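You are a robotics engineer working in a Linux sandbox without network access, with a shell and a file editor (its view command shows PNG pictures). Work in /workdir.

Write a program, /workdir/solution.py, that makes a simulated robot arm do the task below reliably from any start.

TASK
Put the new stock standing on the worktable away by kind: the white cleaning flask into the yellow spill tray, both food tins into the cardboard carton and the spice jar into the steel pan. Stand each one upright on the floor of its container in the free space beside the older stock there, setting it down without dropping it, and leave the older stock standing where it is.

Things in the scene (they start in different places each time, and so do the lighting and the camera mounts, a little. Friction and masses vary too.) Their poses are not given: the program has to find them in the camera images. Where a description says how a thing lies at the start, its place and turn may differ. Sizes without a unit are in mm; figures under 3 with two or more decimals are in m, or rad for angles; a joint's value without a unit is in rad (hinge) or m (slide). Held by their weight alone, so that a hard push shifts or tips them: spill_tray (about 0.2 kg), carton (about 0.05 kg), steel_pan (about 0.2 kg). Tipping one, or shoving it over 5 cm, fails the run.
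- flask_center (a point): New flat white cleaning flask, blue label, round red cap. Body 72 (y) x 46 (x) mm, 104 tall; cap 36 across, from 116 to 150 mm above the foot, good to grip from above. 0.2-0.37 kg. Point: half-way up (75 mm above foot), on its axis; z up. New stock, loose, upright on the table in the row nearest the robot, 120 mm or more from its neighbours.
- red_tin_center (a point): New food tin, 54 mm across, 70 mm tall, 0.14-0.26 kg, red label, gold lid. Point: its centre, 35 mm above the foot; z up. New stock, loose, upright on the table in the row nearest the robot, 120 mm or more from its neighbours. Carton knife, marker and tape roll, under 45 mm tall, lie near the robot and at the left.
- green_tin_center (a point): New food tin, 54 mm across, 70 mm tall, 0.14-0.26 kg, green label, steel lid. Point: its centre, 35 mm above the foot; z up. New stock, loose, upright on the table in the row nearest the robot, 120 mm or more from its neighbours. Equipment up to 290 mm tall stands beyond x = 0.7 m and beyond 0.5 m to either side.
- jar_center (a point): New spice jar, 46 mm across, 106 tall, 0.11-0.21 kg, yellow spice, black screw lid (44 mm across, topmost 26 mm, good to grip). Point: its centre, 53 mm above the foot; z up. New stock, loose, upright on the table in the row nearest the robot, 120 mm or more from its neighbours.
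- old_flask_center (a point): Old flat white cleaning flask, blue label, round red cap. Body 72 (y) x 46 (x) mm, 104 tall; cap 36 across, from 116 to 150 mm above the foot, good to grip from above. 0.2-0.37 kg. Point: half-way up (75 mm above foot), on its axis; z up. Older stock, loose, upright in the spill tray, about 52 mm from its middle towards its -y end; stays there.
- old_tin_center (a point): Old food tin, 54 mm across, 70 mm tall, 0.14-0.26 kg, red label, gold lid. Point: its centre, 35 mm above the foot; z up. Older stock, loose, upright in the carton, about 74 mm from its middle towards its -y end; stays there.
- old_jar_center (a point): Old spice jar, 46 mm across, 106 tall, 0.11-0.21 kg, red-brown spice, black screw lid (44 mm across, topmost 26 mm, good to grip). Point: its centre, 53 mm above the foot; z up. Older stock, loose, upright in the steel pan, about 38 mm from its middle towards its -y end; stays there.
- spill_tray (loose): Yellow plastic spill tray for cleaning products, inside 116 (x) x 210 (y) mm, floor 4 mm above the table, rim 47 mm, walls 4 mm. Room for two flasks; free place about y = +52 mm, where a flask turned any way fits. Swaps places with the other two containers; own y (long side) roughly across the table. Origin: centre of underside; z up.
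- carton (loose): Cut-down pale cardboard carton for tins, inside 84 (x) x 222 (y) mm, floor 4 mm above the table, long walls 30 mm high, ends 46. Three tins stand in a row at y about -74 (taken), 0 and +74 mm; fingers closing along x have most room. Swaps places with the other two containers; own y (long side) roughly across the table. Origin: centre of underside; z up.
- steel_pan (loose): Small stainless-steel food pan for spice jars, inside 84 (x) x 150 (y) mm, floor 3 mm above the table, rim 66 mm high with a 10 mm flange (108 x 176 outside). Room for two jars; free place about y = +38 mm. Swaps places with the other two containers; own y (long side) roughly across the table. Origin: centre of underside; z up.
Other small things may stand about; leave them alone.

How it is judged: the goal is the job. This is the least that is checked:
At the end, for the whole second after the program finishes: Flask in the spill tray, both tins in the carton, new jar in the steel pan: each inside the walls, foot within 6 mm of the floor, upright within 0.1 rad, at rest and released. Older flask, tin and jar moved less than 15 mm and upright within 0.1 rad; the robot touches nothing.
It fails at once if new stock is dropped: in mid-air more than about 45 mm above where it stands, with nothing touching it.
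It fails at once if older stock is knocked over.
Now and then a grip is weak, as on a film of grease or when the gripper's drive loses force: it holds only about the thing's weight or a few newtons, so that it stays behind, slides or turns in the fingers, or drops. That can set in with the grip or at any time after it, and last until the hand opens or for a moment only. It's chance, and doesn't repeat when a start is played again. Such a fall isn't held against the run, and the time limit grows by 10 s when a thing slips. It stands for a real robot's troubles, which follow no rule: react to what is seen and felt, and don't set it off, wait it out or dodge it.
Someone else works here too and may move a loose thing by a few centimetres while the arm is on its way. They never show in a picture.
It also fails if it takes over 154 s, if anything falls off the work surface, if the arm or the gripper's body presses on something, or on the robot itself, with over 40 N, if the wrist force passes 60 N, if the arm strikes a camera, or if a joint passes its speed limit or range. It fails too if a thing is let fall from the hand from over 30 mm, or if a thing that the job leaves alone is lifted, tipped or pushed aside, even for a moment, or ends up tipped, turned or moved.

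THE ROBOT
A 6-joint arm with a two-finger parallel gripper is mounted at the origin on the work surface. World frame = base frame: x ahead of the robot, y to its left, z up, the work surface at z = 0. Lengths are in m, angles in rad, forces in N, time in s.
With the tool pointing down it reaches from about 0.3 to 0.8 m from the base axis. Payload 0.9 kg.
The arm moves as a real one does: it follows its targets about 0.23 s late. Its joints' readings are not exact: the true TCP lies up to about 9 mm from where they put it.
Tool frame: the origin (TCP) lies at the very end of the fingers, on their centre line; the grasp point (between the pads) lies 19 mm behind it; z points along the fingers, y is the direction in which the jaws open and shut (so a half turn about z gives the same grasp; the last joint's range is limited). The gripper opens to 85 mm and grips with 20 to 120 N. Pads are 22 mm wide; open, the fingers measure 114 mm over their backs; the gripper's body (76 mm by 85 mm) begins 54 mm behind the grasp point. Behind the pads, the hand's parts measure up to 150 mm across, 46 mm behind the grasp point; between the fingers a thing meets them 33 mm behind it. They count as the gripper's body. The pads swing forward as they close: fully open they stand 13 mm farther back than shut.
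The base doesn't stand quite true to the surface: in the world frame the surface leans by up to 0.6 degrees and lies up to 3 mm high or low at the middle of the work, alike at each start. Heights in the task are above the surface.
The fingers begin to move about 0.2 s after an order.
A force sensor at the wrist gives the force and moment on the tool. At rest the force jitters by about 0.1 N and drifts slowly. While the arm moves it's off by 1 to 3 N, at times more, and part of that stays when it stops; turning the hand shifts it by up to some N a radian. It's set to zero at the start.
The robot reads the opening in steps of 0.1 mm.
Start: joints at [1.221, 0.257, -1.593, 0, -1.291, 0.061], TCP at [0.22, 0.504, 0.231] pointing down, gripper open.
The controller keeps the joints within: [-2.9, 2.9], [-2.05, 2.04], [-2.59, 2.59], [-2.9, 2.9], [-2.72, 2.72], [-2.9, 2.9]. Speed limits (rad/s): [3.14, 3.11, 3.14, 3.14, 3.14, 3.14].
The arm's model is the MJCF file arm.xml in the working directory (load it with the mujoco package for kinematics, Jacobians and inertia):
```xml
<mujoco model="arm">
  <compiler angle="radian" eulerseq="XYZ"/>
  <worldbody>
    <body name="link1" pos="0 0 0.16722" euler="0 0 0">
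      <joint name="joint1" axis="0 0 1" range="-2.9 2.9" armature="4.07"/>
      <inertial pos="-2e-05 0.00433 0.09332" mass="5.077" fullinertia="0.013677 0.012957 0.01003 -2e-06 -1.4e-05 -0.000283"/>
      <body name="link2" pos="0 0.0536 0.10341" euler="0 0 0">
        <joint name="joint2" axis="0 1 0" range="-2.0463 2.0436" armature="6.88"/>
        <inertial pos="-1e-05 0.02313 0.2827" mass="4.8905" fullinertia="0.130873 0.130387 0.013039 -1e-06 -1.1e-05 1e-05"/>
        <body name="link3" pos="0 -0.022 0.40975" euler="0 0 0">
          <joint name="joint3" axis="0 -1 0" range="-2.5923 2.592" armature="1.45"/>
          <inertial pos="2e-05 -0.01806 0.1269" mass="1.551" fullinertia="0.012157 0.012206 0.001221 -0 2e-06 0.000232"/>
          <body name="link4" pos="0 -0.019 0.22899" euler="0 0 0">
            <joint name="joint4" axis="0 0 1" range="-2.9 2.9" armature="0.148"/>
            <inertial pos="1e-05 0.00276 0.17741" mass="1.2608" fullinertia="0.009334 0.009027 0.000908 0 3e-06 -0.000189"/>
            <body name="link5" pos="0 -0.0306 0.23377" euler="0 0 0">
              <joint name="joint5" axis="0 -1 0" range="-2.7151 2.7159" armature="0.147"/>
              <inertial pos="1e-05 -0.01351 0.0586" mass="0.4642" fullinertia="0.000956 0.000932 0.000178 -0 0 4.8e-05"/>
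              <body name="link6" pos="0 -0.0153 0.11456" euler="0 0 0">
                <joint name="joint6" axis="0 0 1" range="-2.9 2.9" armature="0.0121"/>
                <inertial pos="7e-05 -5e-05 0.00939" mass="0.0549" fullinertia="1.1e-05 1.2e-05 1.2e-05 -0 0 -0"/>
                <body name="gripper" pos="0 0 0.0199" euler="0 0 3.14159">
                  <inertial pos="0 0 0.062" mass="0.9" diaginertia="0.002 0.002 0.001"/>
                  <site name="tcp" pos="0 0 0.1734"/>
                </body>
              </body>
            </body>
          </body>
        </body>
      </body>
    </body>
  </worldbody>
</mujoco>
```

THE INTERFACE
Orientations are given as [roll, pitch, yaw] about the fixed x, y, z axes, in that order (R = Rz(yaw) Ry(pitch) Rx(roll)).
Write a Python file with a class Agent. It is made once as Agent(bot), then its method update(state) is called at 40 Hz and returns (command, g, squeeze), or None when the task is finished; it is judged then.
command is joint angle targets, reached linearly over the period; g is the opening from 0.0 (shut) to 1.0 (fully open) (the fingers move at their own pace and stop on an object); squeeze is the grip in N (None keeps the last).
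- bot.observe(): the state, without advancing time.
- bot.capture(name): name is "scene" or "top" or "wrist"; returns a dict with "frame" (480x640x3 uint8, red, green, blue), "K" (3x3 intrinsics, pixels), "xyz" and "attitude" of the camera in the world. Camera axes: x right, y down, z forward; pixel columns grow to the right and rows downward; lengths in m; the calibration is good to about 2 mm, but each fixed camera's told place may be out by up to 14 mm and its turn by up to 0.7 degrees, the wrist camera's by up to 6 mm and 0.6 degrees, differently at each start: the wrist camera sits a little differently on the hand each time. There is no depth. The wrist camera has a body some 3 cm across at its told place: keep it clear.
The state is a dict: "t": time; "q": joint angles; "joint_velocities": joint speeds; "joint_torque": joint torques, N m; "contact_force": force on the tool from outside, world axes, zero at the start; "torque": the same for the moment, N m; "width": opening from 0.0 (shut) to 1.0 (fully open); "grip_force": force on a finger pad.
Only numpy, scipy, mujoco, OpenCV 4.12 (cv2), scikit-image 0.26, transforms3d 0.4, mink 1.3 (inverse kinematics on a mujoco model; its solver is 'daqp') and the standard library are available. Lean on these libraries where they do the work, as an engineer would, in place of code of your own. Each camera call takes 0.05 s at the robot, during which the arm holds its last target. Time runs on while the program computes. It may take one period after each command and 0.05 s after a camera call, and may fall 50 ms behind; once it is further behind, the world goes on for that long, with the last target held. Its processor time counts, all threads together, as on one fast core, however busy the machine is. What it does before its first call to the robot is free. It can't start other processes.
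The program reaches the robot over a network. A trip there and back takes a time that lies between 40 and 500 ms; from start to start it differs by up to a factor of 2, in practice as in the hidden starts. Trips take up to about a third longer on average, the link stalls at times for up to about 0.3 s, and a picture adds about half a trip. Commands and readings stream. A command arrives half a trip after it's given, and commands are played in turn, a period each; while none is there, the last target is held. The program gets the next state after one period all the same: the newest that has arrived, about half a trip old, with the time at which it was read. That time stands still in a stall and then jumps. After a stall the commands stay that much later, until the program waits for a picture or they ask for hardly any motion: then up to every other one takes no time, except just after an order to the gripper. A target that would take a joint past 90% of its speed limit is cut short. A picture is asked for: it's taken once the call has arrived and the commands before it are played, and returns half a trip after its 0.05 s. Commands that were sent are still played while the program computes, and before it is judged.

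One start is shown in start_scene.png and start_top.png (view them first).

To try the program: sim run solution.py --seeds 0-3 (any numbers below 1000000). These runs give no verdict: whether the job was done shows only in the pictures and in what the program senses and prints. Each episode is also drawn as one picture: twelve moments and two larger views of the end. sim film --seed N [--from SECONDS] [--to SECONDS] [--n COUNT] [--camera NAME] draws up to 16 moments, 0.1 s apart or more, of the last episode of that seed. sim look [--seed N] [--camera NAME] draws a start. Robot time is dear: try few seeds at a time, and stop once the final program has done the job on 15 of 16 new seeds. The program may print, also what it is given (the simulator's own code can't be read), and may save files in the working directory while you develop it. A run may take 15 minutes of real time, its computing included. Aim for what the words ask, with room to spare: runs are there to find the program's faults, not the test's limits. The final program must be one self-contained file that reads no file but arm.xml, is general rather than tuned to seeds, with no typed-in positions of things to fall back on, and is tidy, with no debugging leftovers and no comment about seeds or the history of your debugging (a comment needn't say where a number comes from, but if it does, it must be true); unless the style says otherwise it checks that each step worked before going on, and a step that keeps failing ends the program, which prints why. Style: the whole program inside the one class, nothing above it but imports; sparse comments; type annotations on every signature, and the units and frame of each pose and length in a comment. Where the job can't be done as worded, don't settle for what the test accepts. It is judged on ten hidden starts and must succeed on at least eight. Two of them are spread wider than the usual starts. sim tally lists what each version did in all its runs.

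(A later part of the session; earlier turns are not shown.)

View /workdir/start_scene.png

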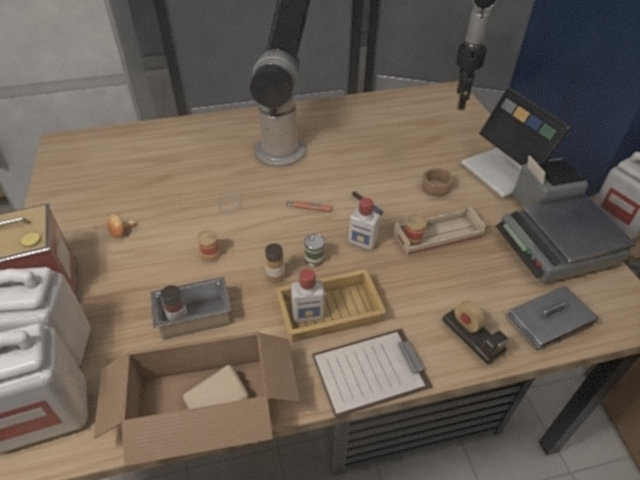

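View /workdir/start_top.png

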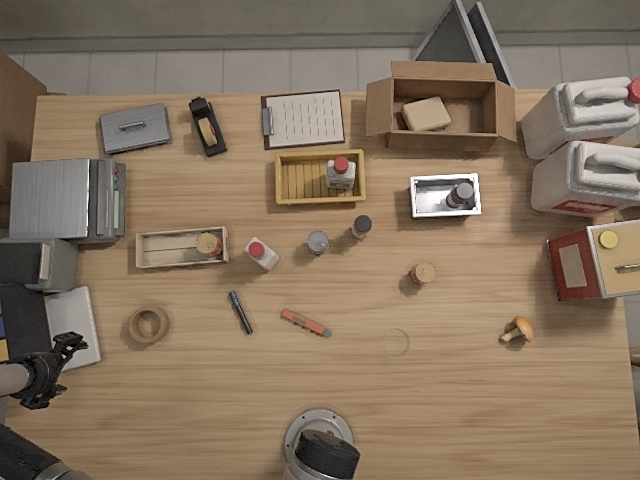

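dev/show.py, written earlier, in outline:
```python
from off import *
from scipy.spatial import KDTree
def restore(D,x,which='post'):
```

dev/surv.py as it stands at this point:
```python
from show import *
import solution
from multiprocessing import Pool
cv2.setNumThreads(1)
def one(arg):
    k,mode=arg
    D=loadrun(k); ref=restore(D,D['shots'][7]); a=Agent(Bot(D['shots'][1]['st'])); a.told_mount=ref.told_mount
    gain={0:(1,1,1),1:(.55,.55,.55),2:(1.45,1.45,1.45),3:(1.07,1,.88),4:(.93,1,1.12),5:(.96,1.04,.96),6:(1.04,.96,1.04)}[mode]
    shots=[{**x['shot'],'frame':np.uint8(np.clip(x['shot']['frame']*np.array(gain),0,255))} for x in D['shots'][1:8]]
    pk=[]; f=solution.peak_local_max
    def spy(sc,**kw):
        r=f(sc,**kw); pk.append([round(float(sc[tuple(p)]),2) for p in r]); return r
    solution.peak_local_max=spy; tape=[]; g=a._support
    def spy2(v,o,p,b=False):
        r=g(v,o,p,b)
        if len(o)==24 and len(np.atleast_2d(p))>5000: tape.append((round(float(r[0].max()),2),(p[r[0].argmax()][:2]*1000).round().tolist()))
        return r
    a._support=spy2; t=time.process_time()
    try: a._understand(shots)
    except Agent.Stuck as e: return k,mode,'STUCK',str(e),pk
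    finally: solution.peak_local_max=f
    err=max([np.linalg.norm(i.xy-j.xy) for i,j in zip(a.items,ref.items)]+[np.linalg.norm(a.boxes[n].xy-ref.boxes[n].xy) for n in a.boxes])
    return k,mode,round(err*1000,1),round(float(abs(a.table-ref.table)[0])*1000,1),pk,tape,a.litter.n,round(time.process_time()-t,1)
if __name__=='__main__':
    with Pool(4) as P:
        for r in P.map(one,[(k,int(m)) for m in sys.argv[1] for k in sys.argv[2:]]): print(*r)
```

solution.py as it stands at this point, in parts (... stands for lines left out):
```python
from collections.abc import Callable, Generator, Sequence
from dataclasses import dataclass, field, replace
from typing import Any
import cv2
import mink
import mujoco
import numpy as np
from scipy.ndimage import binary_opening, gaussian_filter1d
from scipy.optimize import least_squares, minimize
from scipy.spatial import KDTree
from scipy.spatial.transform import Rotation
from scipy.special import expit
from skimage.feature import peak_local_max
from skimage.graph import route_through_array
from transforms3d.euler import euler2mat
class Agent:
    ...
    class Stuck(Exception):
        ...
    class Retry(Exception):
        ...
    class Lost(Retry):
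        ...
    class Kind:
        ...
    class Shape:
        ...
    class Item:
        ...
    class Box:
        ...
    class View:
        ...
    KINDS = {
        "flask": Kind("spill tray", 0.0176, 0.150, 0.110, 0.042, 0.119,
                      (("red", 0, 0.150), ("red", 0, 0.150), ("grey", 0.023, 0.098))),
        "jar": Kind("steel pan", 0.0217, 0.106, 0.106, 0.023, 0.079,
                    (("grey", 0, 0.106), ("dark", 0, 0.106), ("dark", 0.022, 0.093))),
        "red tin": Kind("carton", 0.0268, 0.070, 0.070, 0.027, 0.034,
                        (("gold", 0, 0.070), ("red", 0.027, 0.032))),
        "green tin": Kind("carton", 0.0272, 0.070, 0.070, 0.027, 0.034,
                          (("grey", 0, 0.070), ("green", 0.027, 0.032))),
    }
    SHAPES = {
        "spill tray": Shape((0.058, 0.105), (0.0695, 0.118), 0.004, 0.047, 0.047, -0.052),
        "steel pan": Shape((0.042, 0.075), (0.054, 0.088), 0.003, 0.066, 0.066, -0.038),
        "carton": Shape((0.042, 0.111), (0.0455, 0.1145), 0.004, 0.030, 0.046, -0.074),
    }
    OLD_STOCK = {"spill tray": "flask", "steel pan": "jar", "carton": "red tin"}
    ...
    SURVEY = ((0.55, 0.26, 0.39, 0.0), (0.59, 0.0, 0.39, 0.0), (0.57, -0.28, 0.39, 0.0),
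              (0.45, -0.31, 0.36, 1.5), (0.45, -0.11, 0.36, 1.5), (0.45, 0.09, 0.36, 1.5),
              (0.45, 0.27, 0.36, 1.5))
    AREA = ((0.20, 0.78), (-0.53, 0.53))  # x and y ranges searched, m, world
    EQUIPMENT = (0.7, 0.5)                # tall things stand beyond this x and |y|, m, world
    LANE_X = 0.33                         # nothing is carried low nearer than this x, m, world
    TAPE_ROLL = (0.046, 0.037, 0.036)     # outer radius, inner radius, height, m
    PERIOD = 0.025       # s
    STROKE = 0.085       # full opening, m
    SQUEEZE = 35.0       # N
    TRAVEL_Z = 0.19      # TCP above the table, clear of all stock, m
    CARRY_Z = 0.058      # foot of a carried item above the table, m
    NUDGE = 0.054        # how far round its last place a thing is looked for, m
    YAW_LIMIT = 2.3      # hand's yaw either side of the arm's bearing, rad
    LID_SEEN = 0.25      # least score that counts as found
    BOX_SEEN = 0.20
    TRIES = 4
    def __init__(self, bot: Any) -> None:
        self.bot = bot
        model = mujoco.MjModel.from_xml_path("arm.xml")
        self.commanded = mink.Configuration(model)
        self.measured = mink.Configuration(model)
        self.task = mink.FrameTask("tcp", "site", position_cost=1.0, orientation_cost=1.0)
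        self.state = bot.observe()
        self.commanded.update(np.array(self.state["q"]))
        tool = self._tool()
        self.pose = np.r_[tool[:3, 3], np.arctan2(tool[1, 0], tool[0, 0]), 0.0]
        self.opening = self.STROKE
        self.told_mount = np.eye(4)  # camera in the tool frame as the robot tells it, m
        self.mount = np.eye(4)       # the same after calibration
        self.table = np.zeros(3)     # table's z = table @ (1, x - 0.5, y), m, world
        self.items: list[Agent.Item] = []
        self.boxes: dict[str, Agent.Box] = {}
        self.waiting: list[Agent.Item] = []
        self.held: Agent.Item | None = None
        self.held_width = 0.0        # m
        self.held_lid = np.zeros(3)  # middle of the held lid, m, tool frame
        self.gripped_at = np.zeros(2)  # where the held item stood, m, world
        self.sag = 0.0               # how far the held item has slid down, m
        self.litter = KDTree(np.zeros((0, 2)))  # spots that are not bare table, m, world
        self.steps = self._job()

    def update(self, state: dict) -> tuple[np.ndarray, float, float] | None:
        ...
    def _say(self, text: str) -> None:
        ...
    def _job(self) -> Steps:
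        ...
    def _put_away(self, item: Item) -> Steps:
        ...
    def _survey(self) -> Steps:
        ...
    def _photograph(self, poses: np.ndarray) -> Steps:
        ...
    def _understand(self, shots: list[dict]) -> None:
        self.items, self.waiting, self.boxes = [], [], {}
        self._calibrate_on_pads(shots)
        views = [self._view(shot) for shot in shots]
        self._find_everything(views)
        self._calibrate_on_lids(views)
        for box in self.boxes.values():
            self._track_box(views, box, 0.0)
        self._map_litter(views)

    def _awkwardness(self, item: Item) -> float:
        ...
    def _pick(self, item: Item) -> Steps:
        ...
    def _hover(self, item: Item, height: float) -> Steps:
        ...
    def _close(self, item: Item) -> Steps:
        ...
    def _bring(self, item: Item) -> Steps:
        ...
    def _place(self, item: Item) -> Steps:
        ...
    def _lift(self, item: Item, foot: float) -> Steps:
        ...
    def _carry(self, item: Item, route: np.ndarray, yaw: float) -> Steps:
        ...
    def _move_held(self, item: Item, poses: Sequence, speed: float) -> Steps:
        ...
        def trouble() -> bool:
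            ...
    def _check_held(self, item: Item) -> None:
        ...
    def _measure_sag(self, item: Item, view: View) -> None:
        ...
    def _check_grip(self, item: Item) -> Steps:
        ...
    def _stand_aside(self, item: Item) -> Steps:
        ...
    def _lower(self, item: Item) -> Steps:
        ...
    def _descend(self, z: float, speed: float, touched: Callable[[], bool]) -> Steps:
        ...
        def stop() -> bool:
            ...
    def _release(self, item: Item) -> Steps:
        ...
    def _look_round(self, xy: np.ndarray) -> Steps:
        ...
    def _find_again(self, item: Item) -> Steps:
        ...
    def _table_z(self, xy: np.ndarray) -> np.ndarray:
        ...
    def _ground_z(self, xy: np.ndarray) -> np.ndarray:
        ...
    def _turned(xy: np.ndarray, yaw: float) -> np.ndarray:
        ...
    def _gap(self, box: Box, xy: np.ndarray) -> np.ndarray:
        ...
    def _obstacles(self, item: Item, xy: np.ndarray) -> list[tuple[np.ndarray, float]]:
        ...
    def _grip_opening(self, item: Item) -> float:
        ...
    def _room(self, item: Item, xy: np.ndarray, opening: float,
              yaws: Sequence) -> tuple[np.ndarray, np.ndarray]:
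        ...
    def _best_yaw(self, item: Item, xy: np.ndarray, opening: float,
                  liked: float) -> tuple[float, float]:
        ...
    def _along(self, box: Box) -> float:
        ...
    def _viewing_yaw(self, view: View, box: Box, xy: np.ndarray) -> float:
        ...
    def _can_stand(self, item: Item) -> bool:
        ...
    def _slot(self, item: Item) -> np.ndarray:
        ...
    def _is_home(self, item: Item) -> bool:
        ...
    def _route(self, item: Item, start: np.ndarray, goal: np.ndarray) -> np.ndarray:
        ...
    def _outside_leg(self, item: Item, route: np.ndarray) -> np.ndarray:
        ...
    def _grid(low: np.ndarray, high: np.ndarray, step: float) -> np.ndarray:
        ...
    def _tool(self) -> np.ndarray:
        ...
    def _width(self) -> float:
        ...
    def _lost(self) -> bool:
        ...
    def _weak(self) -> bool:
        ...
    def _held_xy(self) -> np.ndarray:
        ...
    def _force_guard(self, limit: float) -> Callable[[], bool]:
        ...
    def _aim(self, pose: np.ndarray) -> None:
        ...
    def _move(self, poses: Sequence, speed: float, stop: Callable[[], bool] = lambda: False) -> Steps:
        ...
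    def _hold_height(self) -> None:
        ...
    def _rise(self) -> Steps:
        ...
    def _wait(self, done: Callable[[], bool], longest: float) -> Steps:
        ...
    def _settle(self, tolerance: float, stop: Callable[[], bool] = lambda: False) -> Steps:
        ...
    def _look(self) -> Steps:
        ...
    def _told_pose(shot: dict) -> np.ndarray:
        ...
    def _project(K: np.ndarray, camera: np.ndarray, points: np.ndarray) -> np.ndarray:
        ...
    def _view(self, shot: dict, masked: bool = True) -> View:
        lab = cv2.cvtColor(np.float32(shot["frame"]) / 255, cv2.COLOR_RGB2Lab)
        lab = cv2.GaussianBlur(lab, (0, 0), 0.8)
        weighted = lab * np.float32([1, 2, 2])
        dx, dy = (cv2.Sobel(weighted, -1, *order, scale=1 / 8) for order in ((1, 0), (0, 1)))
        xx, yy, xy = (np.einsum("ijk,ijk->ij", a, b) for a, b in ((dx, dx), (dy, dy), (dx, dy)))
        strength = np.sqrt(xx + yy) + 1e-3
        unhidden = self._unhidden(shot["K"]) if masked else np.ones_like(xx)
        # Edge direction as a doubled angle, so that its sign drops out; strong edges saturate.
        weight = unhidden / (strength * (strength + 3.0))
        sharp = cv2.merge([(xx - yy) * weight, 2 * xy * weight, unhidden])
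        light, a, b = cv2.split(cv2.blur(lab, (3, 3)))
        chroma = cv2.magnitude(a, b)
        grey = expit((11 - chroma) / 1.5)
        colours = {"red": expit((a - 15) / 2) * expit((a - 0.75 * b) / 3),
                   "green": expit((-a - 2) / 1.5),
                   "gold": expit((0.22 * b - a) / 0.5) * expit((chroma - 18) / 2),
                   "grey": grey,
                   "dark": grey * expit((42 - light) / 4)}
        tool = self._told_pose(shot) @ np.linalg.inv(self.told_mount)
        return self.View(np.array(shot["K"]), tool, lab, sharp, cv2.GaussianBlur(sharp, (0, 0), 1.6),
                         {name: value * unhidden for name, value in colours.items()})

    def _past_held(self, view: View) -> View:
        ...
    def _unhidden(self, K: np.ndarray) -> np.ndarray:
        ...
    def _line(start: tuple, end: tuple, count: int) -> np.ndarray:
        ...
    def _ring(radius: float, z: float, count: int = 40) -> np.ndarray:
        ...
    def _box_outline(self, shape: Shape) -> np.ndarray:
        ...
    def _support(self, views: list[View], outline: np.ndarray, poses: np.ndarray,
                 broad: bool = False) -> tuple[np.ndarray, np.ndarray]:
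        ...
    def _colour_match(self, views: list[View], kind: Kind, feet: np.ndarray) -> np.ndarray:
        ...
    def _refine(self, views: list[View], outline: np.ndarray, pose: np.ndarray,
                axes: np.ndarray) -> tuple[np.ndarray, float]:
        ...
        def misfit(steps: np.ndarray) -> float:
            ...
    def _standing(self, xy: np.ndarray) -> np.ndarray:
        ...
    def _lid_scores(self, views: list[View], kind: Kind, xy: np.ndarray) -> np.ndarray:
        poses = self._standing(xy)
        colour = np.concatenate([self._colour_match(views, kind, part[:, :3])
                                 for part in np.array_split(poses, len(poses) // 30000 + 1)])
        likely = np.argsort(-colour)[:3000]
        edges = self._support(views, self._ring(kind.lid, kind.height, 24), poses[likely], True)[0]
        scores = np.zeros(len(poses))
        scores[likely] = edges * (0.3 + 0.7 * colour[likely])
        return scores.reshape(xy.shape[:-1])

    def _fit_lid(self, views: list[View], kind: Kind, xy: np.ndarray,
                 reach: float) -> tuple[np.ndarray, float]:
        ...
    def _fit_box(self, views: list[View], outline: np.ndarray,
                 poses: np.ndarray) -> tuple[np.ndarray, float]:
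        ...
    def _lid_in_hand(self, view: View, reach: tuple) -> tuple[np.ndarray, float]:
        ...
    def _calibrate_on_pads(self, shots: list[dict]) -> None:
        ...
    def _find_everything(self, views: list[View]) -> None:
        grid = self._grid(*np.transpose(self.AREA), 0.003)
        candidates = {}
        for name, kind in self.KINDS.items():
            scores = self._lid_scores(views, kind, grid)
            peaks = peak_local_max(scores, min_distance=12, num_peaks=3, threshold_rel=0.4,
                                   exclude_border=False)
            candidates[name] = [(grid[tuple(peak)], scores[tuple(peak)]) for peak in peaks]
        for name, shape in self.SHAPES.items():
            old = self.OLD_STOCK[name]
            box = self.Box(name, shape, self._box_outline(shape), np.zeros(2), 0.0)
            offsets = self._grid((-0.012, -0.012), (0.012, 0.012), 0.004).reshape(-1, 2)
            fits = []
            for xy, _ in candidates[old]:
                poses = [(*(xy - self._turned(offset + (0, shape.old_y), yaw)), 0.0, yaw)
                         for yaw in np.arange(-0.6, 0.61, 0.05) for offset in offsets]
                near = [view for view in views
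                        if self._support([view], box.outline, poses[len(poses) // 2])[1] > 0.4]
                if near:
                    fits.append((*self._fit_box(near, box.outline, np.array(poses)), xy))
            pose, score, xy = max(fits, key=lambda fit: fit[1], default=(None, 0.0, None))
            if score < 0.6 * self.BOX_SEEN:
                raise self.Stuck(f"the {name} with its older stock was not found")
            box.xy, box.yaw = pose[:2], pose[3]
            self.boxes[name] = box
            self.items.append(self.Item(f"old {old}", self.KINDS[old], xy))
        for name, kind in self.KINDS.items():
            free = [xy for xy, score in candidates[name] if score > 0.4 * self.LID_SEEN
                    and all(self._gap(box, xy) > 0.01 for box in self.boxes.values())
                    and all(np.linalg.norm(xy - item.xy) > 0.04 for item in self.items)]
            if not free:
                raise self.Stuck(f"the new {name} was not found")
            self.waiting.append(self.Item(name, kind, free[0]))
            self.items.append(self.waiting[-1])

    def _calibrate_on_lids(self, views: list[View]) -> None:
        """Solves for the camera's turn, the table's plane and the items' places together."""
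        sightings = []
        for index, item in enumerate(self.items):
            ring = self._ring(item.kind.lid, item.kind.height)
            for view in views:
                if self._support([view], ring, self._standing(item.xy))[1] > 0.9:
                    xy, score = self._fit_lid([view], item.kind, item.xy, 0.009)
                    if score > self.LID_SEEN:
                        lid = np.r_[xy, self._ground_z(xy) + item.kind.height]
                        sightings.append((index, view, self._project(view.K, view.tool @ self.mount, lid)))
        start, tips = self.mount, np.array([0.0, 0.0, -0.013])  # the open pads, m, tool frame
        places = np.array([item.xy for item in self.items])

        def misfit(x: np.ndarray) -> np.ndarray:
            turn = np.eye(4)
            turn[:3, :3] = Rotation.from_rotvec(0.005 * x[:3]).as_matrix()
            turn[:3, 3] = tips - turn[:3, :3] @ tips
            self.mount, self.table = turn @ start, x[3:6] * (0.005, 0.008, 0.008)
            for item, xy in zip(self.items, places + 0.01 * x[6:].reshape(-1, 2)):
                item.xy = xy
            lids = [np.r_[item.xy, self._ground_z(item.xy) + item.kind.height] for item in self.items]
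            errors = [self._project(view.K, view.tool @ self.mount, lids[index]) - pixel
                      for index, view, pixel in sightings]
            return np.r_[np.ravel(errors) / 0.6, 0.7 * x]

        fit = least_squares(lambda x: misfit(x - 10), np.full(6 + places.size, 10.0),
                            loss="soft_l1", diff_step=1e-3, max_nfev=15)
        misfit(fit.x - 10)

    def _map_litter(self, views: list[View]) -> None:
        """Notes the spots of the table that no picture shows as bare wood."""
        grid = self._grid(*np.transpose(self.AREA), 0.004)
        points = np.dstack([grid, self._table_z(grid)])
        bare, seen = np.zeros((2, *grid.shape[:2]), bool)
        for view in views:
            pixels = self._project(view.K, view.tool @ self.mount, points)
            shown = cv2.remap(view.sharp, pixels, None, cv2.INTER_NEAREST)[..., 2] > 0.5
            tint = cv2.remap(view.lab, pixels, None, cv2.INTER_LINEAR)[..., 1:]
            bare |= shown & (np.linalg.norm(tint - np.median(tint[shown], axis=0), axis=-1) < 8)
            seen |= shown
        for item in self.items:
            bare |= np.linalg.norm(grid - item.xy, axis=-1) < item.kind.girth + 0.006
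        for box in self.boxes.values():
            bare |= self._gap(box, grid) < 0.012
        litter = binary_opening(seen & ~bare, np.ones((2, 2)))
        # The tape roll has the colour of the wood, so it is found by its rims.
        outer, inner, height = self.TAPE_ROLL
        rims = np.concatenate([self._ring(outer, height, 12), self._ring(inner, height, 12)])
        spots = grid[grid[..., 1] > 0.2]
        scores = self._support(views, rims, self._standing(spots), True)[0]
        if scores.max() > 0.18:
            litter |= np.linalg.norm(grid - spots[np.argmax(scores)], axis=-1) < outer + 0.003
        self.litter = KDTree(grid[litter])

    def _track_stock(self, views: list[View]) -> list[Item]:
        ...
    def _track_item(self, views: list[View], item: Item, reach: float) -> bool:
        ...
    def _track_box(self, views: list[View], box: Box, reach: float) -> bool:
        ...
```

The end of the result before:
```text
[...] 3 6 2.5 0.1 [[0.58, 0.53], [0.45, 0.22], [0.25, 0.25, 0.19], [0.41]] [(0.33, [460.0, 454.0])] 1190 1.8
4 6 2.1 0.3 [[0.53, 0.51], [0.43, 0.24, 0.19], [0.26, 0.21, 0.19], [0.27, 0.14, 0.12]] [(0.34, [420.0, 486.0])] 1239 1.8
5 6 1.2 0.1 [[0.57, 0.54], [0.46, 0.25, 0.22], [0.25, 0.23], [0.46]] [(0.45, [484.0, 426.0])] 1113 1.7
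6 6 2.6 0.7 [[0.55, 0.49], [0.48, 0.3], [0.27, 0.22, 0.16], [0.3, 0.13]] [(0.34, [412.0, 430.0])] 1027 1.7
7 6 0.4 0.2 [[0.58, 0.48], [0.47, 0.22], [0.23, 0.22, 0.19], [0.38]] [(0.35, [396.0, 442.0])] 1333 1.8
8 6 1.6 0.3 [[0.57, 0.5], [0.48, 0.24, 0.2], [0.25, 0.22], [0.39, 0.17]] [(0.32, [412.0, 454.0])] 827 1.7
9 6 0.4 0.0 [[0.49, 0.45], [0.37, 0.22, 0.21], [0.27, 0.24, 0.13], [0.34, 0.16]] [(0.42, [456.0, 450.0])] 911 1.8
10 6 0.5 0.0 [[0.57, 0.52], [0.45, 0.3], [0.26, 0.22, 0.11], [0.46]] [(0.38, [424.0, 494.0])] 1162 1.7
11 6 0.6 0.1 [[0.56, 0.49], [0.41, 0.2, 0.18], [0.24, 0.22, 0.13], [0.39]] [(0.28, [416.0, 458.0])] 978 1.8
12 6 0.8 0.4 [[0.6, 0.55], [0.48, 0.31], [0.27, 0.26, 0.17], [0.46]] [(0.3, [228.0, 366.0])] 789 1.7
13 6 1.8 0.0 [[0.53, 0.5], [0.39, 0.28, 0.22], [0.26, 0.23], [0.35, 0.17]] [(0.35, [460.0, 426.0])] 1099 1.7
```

```bash
cd /workdir; python - <<'E'
s=open('solution.py').read()
def rep(a,b):
    global s
    assert s.count(a)==1,(s.count(a),a); s=s.replace(a,b)
def between(a,b,new):
    global s
    i=s.index(a); j=s.index(b,i); s=s[:i]+new+s[j:]
rep("""        lab = cv2.cvtColor(np.float32(shot["frame"]) / 255, cv2.COLOR_RGB2Lab)
""","""        rgb = np.float32(shot["frame"]) * np.float32(self.exposure / 255)
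        lab = cv2.cvtColor(np.minimum(rgb, 1), cv2.COLOR_RGB2Lab)
""")
rep("""        self.items, self.waiting, self.boxes = [], [], {}
""","""        self.items, self.waiting, self.boxes = [], [], {}
        self.exposure = 120 / np.median([shot["frame"][:280:4, ::4, 1] for shot in shots])
""")
rep("        self.table = np.zeros(3) ","        self.exposure = 1.0          # gain that brings the table to a standard brightness\n        self.table = np.zeros(3) ")
rep("weight = unhidden / (strength * (strength + 3.0))","weight = unhidden / (strength * (strength + 0.045 * (lab[..., 0] + 15)))")
rep("likely = np.argsort(-colour)[:3000]","likely = np.argsort(-colour)[:12000]")
between("        for name, kind in self.KINDS.items():\n            scores = self._lid_scores","    def _calibrate_on_lids",'''        for name, kind in self.KINDS.items():
            scores = self._lid_scores(views, kind, grid)
            peaks = peak_local_max(scores, min_distance=8, num_peaks=8, exclude_border=False)
            candidates[name] = [(grid[tuple(peak)], scores[tuple(peak)]) for peak in peaks]
        for name in self.SHAPES:
            self._find_box(views, name, [xy for xy, _ in candidates[self.OLD_STOCK[name]]])
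        ranked = sorted(((score, name, xy) for name, found in candidates.items()
                         for xy, score in found), key=lambda entry: -entry[0])
        new: dict[str, Agent.Item] = {}
        for score, name, xy in ranked:
            if (name not in new and score > 0.6 * self.LID_SEEN
                    and all(self._gap(box, xy) > 0.015 for box in self.boxes.values())
                    and all(np.linalg.norm(xy - item.xy) > 0.045 for item in new.values())):
                new[name] = self.Item(name, self.KINDS[name], xy)
        for name in self.KINDS:
            if name not in new:
                raise self.Stuck(f"the new {name} was not found")
            self.items.append(new[name])
            self.waiting.append(new[name])

    def _find_box(self, views: list[View], name: str, lids: list[np.ndarray]) -> None:
        """Finds the container round whichever of the lids (xy, m, world) is its older stock."""
        shape, old = self.SHAPES[name], self.OLD_STOCK[name]
        outline = self._box_outline(shape)
        offsets = self._grid((-0.012, -0.012), (0.012, 0.012), 0.004).reshape(-1, 2)
        to_middle = np.concatenate([
            np.c_[-self._turned(offsets + (0, shape.old_y), yaw), np.tile((0, yaw), (len(offsets), 1))]
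            for yaw in np.linspace(-0.6, 0.6, 25)])
        tried = []
        for xy in lids:
            poses = to_middle + (*xy, 0, 0)
            scores = self._support(views, outline[::2], poses, True)[0]
            tried.append((scores.max(), xy, poses[np.argsort(-scores)[:20]]))
        _, xy, poses = max(tried, key=lambda entry: entry[0])
        pose, score = self._fit_box(views, outline, poses)
        if score < self.BOX_SEEN:
            raise self.Stuck(f"the {name} with its older stock was not found")
        self.boxes[name] = self.Box(name, shape, outline, pose[:2], pose[3])
        self.items.append(self.Item(f"old {old}", self.KINDS[old], xy))

''')
between("        spots = grid[grid[..., 1] > 0.2]","        self.litter = KDTree(grid[litter])",'''        left = grid[:, grid[0, :, 1] > 0.2]
        scores = self._support(views, rims, self._standing(left), True)[0].reshape(left.shape[:2])
        for peak in peak_local_max(scores, 10, 0.22, num_peaks=2, exclude_border=False):
            litter |= np.linalg.norm(grid - left[tuple(peak)], axis=-1) < outer + 0.003
''')
open('solution.py','w').write(s)
m=open('dev/surv.py').read()
m=m.replace("r=f(sc,**kw); pk.append([round(float(sc[tuple(p)]),2) for p in r]); return r","r=f(sc,*q,**kw); pk.append([int(100*sc[tuple(p)]) for p in r][:4]); return r").replace("def spy(sc,**kw)","def spy(sc,*q,**kw)")
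m=m.replace("    a._support=spy2;","    fb=a._fit_box\n    def spy3(*q):\n        r=fb(*q); tape.append(int(100*r[1])); return r\n    a._fit_box=spy3;")
open('dev/surv.py','w').write(m)
E
OMP_NUM_THREADS=1 python dev/surv.py 0123456 0 1 2 3 4 5 6 7 8 9 10 11 12 13; python -c "
import sys; sys.path.insert(0,'dev')
from show import *
print([np.median([x['shot']['frame'][:280:4,::4,1] for x in loadrun(k)['shots'][1:8]]) for k in range(14)])"
```

```text
0 0 4.7 1.4 [[56, 55, 13, 13], [53, 26, 16, 15], [37, 37, 17, 12], [50, 15, 14, 12], [44, 25]] [51, 55, 48, 56, 52, 54] 1448 2.1
1 0 0.8 0.7 [[54, 54, 12, 11], [47, 25, 23, 16], [30, 25, 17, 14], [49, 18, 13, 13], [34, 23]] [48, 57, 48, 54, 51, 51] 1319 2.1
2 0 1.7 0.7 [[62, 57, 16, 13], [56, 22, 22, 19], [36, 31, 19, 13], [51, 17, 13, 13], [37, 28]] [52, 53, 53, 57, 51, 54] 1384 2.1
3 0 2.6 1.0 [[61, 55, 18, 12], [50, 27, 18, 17], [34, 34, 21, 12], [50, 14, 14, 12], [33, 31]] [50, 58, 53, 53, 52, 52] 1393 2.1
4 0 2.7 0.7 [[57, 56, 15, 12], [46, 28, 22, 18], [33, 29, 18, 16], [44, 16, 12, 12], [35, 28]] [55, 53, 51, 53, 53, 53] 1477 2.0
5 0 2.7 0.7 [[59, 56, 17, 14], [50, 29, 25, 16], [34, 32, 15, 15], [54, 18, 15, 14], [44, 26]] [57, 55, 56, 58, 55, 58] 1379 2.1
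6 0 2.5 1.4 [[59, 54, 17, 13], [52, 36, 19, 15], [34, 31, 17, 13], [46, 14, 14, 12], [35, 26]] [49, 51, 55, 54, 54, 53] 1296 2.1
7 0 0.5 1.0 [[61, 51, 14, 14], [52, 25, 19, 17], [34, 32, 22, 12], [42, 15, 14, 14], [37, 30]] [48, 51, 51, 54, 50, 54] 1481 2.1
8 0 1.8 1.6 [[59, 51, 11, 11], [51, 29, 22, 13], [33, 31, 10, 10], [49, 18, 14, 13], [35]] [59, 50, 55, 61, 55, 57] 812 2.1
9 0 0.4 0.5 [[53, 50, 17, 12], [40, 23, 22, 13], [37, 34, 12, 10], [38, 18, 11, 11], [42]] [51, 53, 49, 54, 55, 53] 900 2.0
10 0 1.1 0.6 [[59, 58, 13, 12], [50, 37, 18, 18], [39, 29, 17, 13], [54, 17, 14, 14], [39, 24]] [50, 54, 48, 57, 53, 49] 1436 2.0
11 0 1.0 1.7 [[59, 53, 14, 12], [43, 25, 22, 21], [33, 31, 16, 12], [43, 18, 16, 15], [32, 27]] [47, 45, 51, 55, 51, 54] 1272 2.0
12 0 0.5 0.7 [[61, 56, 19, 14], [52, 35, 18, 13], [37, 36, 20, 10], [48, 15, 15, 14], [30, 27]] [55, 55, 54, 58, 55, 54] 1289 2.0
13 0 0.7 0.9 [[56, 53, 17, 12], [42, 31, 28, 15], [37, 33, 16, 11], [40, 18, 14, 13], [36, 27]] [52, 51, 51, 55, 51, 54] 1353 2.0
0 1 4.6 1.1 [[56, 55, 13, 12], [53, 26, 16, 15], [37, 37, 17, 12], [50, 15, 14, 12], [43, 24]] [51, 55, 48, 57, 52, 53] 1418 2.0
1 1 1.6 0.6 [[54, 54, 12, 11], [46, 24, 23, 16], [29, 25, 17, 14], [49, 18, 13, 13], [34, 23]] [48, 57, 48, 54, 51, 51] 1316 2.0
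2 1 1.7 0.6 [[62, 57, 16, 14], [56, 22, 22, 19], [36, 31, 18, 13], [51, 17, 13, 13], [37, 28]] [52, 53, 53, 57, 51, 54] 1380 2.1
3 1 3.2 1.0 [[61, 55, 18, 12], [50, 26, 18, 17], [34, 34, 21, 12], [50, 14, 13, 12], [33, 31]] [50, 58, 53, 53, 52, 52] 1367 2.0
4 1 2.8 0.7 [[57, 56, 15, 12], [46, 28, 22, 18], [33, 28, 18, 16], [44, 16, 12, 12], [35, 28]] [55, 53, 51, 52, 53, 53] 1485 2.0
5 1 2.7 0.6 [[59, 56, 17, 14], [50, 29, 25, 16], [34, 32, 15, 15], [54, 18, 15, 14], [44, 26]] [57, 55, 56, 58, 55, 58] 1384 2.0
6 1 2.6 0.6 [[59, 53, 17, 13], [52, 36, 19, 15], [34, 31, 17, 13], [46, 14, 14, 11], [34, 26]] [48, 51, 55, 54, 54, 54] 1285 2.0
7 1 0.6 1.1 [[61, 51, 14, 14], [52, 24, 19, 18], [34, 32, 22, 12], [42, 15, 14, 13], [37, 30]] [47, 51, 51, 54, 50, 54] 1484 2.0
8 1 1.7 1.6 [[59, 51, 11, 11], [51, 28, 21, 13], [33, 31, 10, 10], [49, 18, 14, 13], [35]] [59, 51, 55, 61, 54, 57] 820 2.0
9 1 0.3 0.4 [[53, 50, 16, 12], [39, 23, 22, 13], [37, 34, 11, 10], [38, 18, 11, 11], [42]] [51, 53, 49, 54, 55, 52] 883 2.0
10 1 0.9 0.9 [[60, 58, 13, 12], [49, 37, 18, 17], [38, 29, 17, 14], [54, 17, 14, 14], [39, 24]] [50, 54, 49, 56, 53, 49] 1446 2.0
11 1 1.0 1.3 [[59, 53, 14, 12], [43, 28, 22, 21], [33, 31, 16, 12], [43, 16, 15, 13], [32, 26]] [48, 46, 51, 54, 51, 54] 1273 2.0
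12 1 0.5 0.8 [[61, 56, 19, 14], [52, 35, 18, 13], [37, 35, 20, 10], [48, 15, 15, 14], [29, 27]] [55, 55, 54, 57, 55, 54] 1274 2.0
13 1 0.6 0.8 [[56, 53, 17, 12], [42, 31, 28, 15], [37, 33, 16, 11], [40, 18, 14, 13], [35, 26]] [52, 51, 51, 55, 51, 54] 1361 2.0
0 2 4.4 1.3 [[55, 52, 13, 13], [53, 26, 16, 15], [37, 37, 17, 17], [49, 15, 15, 12], [45, 24]] [51, 54, 48, 56, 52, 54] 1410 2.1
1 2 1.7 0.9 [[54, 54, 12, 11], [46, 25, 23, 16], [30, 25, 19, 17], [49, 18, 13, 13], [34, 22]] [48, 57, 48, 54, 51, 51] 1303 2.0
2 2 1.7 0.6 [[62, 57, 16, 14], [56, 22, 22, 19], [36, 31, 18, 14], [51, 17, 13, 13], [37, 28]] [52, 53, 53, 58, 51, 54] 1381 2.0
3 2 3.2 1.1 [[60, 55, 18, 12], [50, 26, 18, 18], [34, 34, 21, 12], [51, 16, 14, 12], [34, 31]] [50, 58, 53, 53, 52, 52] 1417 2.1
4 2 2.8 0.6 [[56, 56, 15, 12], [46, 28, 22, 18], [33, 29, 18, 17], [43, 16, 13, 12], [35, 28]] [55, 53, 53, 53, 53, 55] 1387 2.0
5 2 1.1 0.8 [[57, 56, 18, 14], [50, 29, 25, 16], [34, 32, 20, 15], [54, 18, 15, 14], [46, 26]] [57, 54, 58, 57, 54, 60] 1374 2.0
6 2 2.5 0.5 [[59, 53, 17, 13], [52, 36, 19, 15], [34, 31, 18, 17], [45, 14, 14, 11], [35, 25]] [49, 51, 55, 54, 54, 54] 1302 2.1
7 2 0.6 1.2 [[59, 51, 14, 14], [52, 25, 19, 17], [34, 32, 22, 12], [42, 15, 14, 14], [38, 31]] [47, 51, 52, 54, 50, 54] 1482 2.0
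8 2 1.8 1.7 [[58, 51, 11, 10], [51, 29, 21, 13], [33, 31, 10, 10], [48, 18, 14, 13], [35]] [59, 50, 55, 61, 54, 57] 748 2.0
9 2 0.3 0.5 [[53, 49, 17, 13], [40, 23, 22, 13], [36, 34, 11, 10], [38, 18, 11, 11], [43]] [51, 52, 49, 54, 55, 53] 873 1.9
10 2 1.0 1.0 [[58, 57, 13, 12], [50, 37, 18, 18], [39, 29, 17, 17], [54, 17, 14, 14], [39, 23]] [50, 54, 49, 57, 52, 50] 1406 2.0
11 2 1.1 1.6 [[59, 54, 15, 12], [43, 21, 21, 20], [33, 31, 16, 12], [43, 16, 15, 13], [32, 27]] [48, 46, 51, 54, 52, 55] 1226 2.0
12 2 0.8 0.6 [[58, 52, 19, 14], [52, 35, 18, 13], [37, 35, 20, 11], [48, 15, 15, 14], [30, 27]] [58, 55, 56, 60, 55, 55] 1273 2.0
13 2 1.6 0.8 [[56, 53, 17, 12], [42, 31, 27, 15], [37, 33, 16, 12], [40, 18, 14, 13], [36, 27]] [52, 50, 51, 55, 50, 54] 1355 2.0
0 3 4.7 1.3 [[44, 43, 13, 10], [45, 24, 16, 13], [32, 30, 19, 17], [36, 12, 12, 10], [43, 24]] [51, 55, 48, 57, 51, 54] 1851 2.1
1 3 1.9 1.0 [[44, 44, 13, 11], [32, 23, 21, 17], [23, 19, 18, 14], [37, 14, 13, 12], [35, 22]] [48, 57, 48, 55, 51, 51] 1542 2.0
2 3 1.6 0.9 [[51, 45, 17, 14], [47, 22, 20, 18], [29, 25, 17, 14], [40, 15, 14, 12], [37, 27]] [53, 53, 53, 58, 51, 54] 1902 2.0
3 3 2.7 1.0 [[49, 45, 13, 13], [46, 25, 16, 16], [28, 27, 18, 13], [40, 13, 13, 12], [34, 29]] [50, 57, 53, 54, 52, 52] 2150 2.0
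4 3 2.7 0.8 [[47, 46, 16, 10], [34, 25, 20, 19], [26, 22, 18, 11], [29, 13, 12, 11], [35, 27]] [56, 52, 51, 54, 52, 53] 1563 2.0
5 3 2.7 0.9 [[48, 45, 12, 12], [41, 27, 24, 14], [29, 26, 15, 9], [45, 17, 12, 12], [44, 25]] [57, 54, 57, 58, 54, 58] 1944 2.0
6 3 2.5 0.6 [[47, 42, 13, 13], [46, 34, 14, 12], [25, 22, 17, 10], [27, 12, 10, 10], [35, 26]] [49, 51, 55, 55, 54, 54] 1291 2.0
7 3 2.4 1.1 [[49, 40, 15, 15], [45, 24, 20, 15], [33, 30, 19, 10], [31, 13, 12, 11], [38, 30]] [48, 51, 51, 55, 49, 55] 2149 2.1
8 3 2.2 1.1 [[47, 47, 10, 9], [44, 26, 20, 11], [31, 28, 10, 10], [37, 14, 13, 12], [36]] [59, 50, 55, 62, 53, 57] 942 2.0
9 3 0.5 0.8 [[42, 39, 12, 10], [22, 19, 18, 8], [29, 26, 18, 12], [21, 16, 11, 10], [42]] [51, 53, 49, 54, 55, 53] 1308 2.0
10 3 1.0 1.1 [[48, 46, 14, 12], [43, 35, 18, 15], [31, 25, 17, 13], [42, 14, 13, 13], [39, 23]] [50, 53, 48, 57, 52, 49] 1704 2.0
11 3 1.5 1.5 [[47, 43, 15, 12], [37, 20, 18, 17], [29, 26, 16, 13], [33, 15, 13, 13], [33, 26]] [47, 45, 51, 55, 51, 54] 1479 2.0
12 3 0.5 0.7 [[49, 46, 13, 13], [47, 34, 13, 10], [35, 34, 18, 16], [32, 14, 12, 11], [28, 28]] [56, 55, 54, 58, 55, 55] 1795 2.0
13 3 0.8 1.1 [[45, 43, 12, 11], [30, 28, 22, 10], [30, 26, 16, 14], [24, 16, 12, 10], [36, 25]] [52, 51, 50, 56, 51, 54] 1554 2.0
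0 4 4.5 1.2 [[55, 53, 15, 13], [53, 26, 22, 16], [32, 31, 20, 15], [49, 15, 15, 14], [45, 26]] [51, 56, 49, 56, 54, 54] 1215 2.0
1 4 0.7 0.8 [[56, 55, 12, 12], [51, 25, 22, 17], [25, 20, 20, 18], [48, 17, 14, 13], [34, 24]] [49, 58, 49, 53, 52, 52] 1199 2.0
2 4 1.9 1.5 [[62, 56, 15, 14], [56, 23, 21, 19], [31, 27, 20, 17], [51, 19, 17, 15], [37, 29]] [52, 54, 53, 57, 52, 54] 1125 2.0
3 4 3.1 1.8 [[60, 57, 18, 14], [57, 28, 19, 18], [29, 28, 21, 15], [51, 15, 14, 14], [34, 32]] [50, 59, 53, 53, 53, 52] 1110 2.0
4 4 2.5 0.7 [[58, 56, 17, 11], [52, 30, 30, 22], [26, 23, 22, 21], [41, 16, 14, 14], [35, 29]] [54, 54, 52, 53, 55, 55] 1409 2.0
5 4 1.1 0.8 [[58, 57, 18, 18], [54, 30, 25, 19], [29, 27, 20, 19], [52, 19, 19, 16], [45, 27]] [56, 56, 57, 57, 56, 60] 1196 2.0
6 4 2.6 0.4 [[59, 53, 18, 13], [54, 36, 19, 16], [30, 26, 20, 20], [42, 15, 15, 13], [35, 27]] [49, 53, 56, 54, 55, 55] 1183 2.0
7 4 0.6 1.0 [[59, 51, 14, 14], [53, 26, 25, 18], [27, 25, 22, 15], [45, 16, 15, 14], [38, 31]] [48, 52, 52, 54, 51, 55] 1355 2.0
8 4 2.0 1.3 [[60, 58, 11, 10], [55, 29, 23, 21], [28, 25, 11, 10], [44, 18, 15, 14], [35]] [59, 52, 57, 62, 56, 58] 743 2.0
9 4 0.4 0.5 [[53, 50, 17, 10], [47, 23, 22, 16], [31, 31, 11, 10], [41, 17, 12, 12], [43]] [51, 54, 50, 53, 56, 54] 677 2.1
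10 4 0.9 0.9 [[59, 58, 12, 12], [54, 38, 19, 17], [34, 26, 21, 17], [51, 17, 16, 15], [39, 26]] [51, 55, 50, 56, 53, 50] 1251 2.1
11 4 1.3 1.5 [[59, 53, 14, 11], [47, 28, 23, 22], [27, 26, 18, 16], [43, 17, 16, 14], [32, 27]] [48, 47, 52, 55, 52, 54] 1208 2.1
12 4 0.7 0.7 [[60, 55, 19, 16], [52, 35, 18, 16], [31, 29, 20, 11], [47, 16, 15, 15], [31, 27]] [56, 56, 56, 58, 57, 55] 1191 2.0
13 4 1.8 0.5 [[57, 53, 17, 11], [46, 31, 29, 15], [30, 27, 18, 15], [42, 19, 15, 15], [36, 28]] [51, 51, 52, 55, 52, 55] 1118 2.0
0 5 5.1 1.4 [[50, 48, 13, 11], [51, 26, 16, 15], [37, 36, 16, 16], [47, 20, 15, 15], [44, 24]] [51, 54, 48, 57, 52, 54] 1465 2.0
1 5 2.1 1.0 [[45, 45, 13, 11], [44, 25, 23, 16], [28, 25, 20, 13], [46, 18, 18, 16], [35, 22]] [49, 57, 48, 55, 50, 50] 1380 1.9
2 5 1.7 0.8 [[60, 54, 16, 13], [54, 22, 22, 19], [34, 30, 16, 11], [49, 18, 17, 15], [37, 28]] [53, 53, 53, 58, 51, 54] 1527 2.0
3 5 2.2 0.9 [[52, 50, 17, 13], [51, 26, 17, 17], [33, 32, 23, 14], [51, 17, 16, 16], [34, 30]] [51, 58, 53, 55, 54, 53] 1605 2.0
4 5 2.9 1.0 [[54, 54, 16, 10], [44, 27, 23, 19], [30, 28, 20, 20], [50, 16, 14, 14], [35, 27]] [56, 53, 51, 54, 52, 53] 1451 2.0
5 5 3.0 0.8 [[54, 51, 15, 13], [48, 29, 25, 15], [34, 32, 20, 10], [54, 21, 20, 15], [44, 25]] [58, 54, 57, 58, 54, 58] 1628 2.0
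6 5 2.6 0.7 [[55, 49, 14, 13], [51, 35, 20, 14], [32, 31, 19, 8], [50, 15, 15, 13], [35, 26]] [49, 51, 55, 55, 54, 54] 1285 2.0
7 5 0.6 1.1 [[56, 46, 14, 14], [50, 25, 19, 16], [33, 30, 23, 14], [43, 18, 16, 15], [38, 30]] [48, 50, 52, 55, 50, 55] 1547 2.1
8 5 2.2 1.5 [[49, 48, 10, 9], [49, 28, 22, 11], [32, 29, 10, 10], [50, 19, 18, 14], [36]] [60, 50, 56, 63, 54, 57] 816 2.0
9 5 0.4 0.5 [[48, 44, 15, 11], [36, 22, 21, 11], [35, 33, 10, 9], [37, 17, 13, 12], [42]] [52, 53, 50, 55, 55, 53] 939 2.0
10 5 1.1 0.9 [[53, 53, 13, 11], [48, 36, 18, 17], [36, 28, 17, 13], [53, 17, 17, 17], [39, 24]] [51, 54, 49, 58, 53, 50] 1512 1.9
11 5 1.3 1.7 [[51, 46, 14, 12], [41, 22, 21, 21], [32, 31, 15, 11], [41, 19, 19, 15], [32, 26]] [48, 45, 52, 55, 51, 54] 1295 2.0
12 5 0.4 0.8 [[52, 51, 16, 14], [51, 35, 17, 11], [37, 32, 21, 10], [40, 19, 18, 15], [29, 28]] [56, 55, 55, 58, 55, 55] 1335 2.0
13 5 0.6 0.8 [[51, 49, 16, 12], [40, 31, 25, 13], [36, 33, 14, 10], [36, 20, 17, 16], [36, 26]] [53, 51, 51, 56, 51, 55] 1446 2.0
0 6 4.4 1.6 [[55, 54, 13, 13], [53, 27, 16, 15], [26, 25, 17, 10], [46, 15, 13, 12], [44, 25]] [50, 56, 48, 55, 53, 54] 1510 2.0
1 6 0.6 0.8 [[55, 54, 13, 11], [45, 25, 23, 16], [22, 20, 17, 16], [47, 18, 13, 12], [34, 24]] [48, 58, 49, 53, 52, 51] 1287 2.0
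2 6 1.8 0.7 [[61, 55, 16, 13], [56, 23, 22, 19], [27, 23, 16, 15], [50, 16, 13, 13], [37, 29]] [52, 54, 53, 57, 52, 54] 1375 2.0
3 6 3.2 1.0 [[60, 55, 18, 12], [49, 27, 19, 15], [25, 25, 20, 14], [42, 14, 13, 12], [34, 31]] [50, 59, 53, 53, 53, 52] 1376 1.9
4 6 2.7 0.7 [[55, 54, 15, 11], [45, 29, 21, 18], [26, 22, 20, 14], [28, 15, 12, 12], [35, 29]] [54, 54, 51, 53, 54, 54] 1466 2.0
5 6 2.1 0.6 [[58, 55, 16, 14], [50, 29, 25, 16], [24, 23, 16, 11], [48, 18, 14, 14], [45, 27]] [56, 56, 57, 57, 56, 58] 1345 2.0
6 6 2.6 1.5 [[56, 50, 17, 13], [52, 37, 17, 15], [27, 24, 18, 10], [28, 13, 12, 12], [35, 27]] [48, 52, 55, 54, 55, 53] 1333 2.0
7 6 0.6 0.9 [[59, 50, 14, 14], [52, 25, 19, 18], [23, 22, 19, 11], [39, 15, 13, 12], [38, 31]] [47, 52, 52, 54, 51, 55] 1478 2.0
8 6 1.8 1.6 [[58, 51, 11, 11], [51, 28, 21, 14], [25, 23, 11, 10], [38, 17, 13, 13], [35]] [58, 51, 56, 61, 55, 57] 828 2.0
9 6 0.4 0.5 [[51, 47, 17, 12], [38, 23, 22, 13], [28, 24, 14, 13], [33, 18, 11, 10], [42]] [51, 53, 49, 53, 56, 53] 924 1.9
10 6 0.9 0.5 [[59, 56, 13, 12], [50, 37, 18, 18], [26, 21, 17, 13], [46, 17, 14, 14], [39, 25]] [50, 55, 49, 56, 54, 49] 1441 2.0
11 6 1.3 1.4 [[58, 52, 15, 12], [43, 25, 21, 21], [24, 24, 15, 13], [40, 15, 15, 13], [32, 27]] [47, 47, 51, 54, 52, 53] 1241 2.0
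12 6 0.6 0.9 [[60, 55, 18, 14], [53, 35, 18, 13], [26, 25, 17, 10], [45, 16, 14, 14], [30, 27]] [55, 56, 55, 57, 56, 54] 1282 2.0
13 6 0.6 0.6 [[54, 51, 17, 12], [42, 32, 28, 15], [27, 23, 14, 12], [35, 18, 14, 12], [36, 27]] [52, 52, 51, 55, 52, 54] 1363 2.0
[np.float64(119.0), np.float64(119.0), np.float64(123.0), np.float64(126.0), np.float64(123.0), np.float64(128.0), np.float64(118.0), np.float64(123.0), np.float64(116.0), np.float64(120.0), np.float64(121.0), np.float64(119.0), np.float64(120.0), np.float64(122.0)]
```

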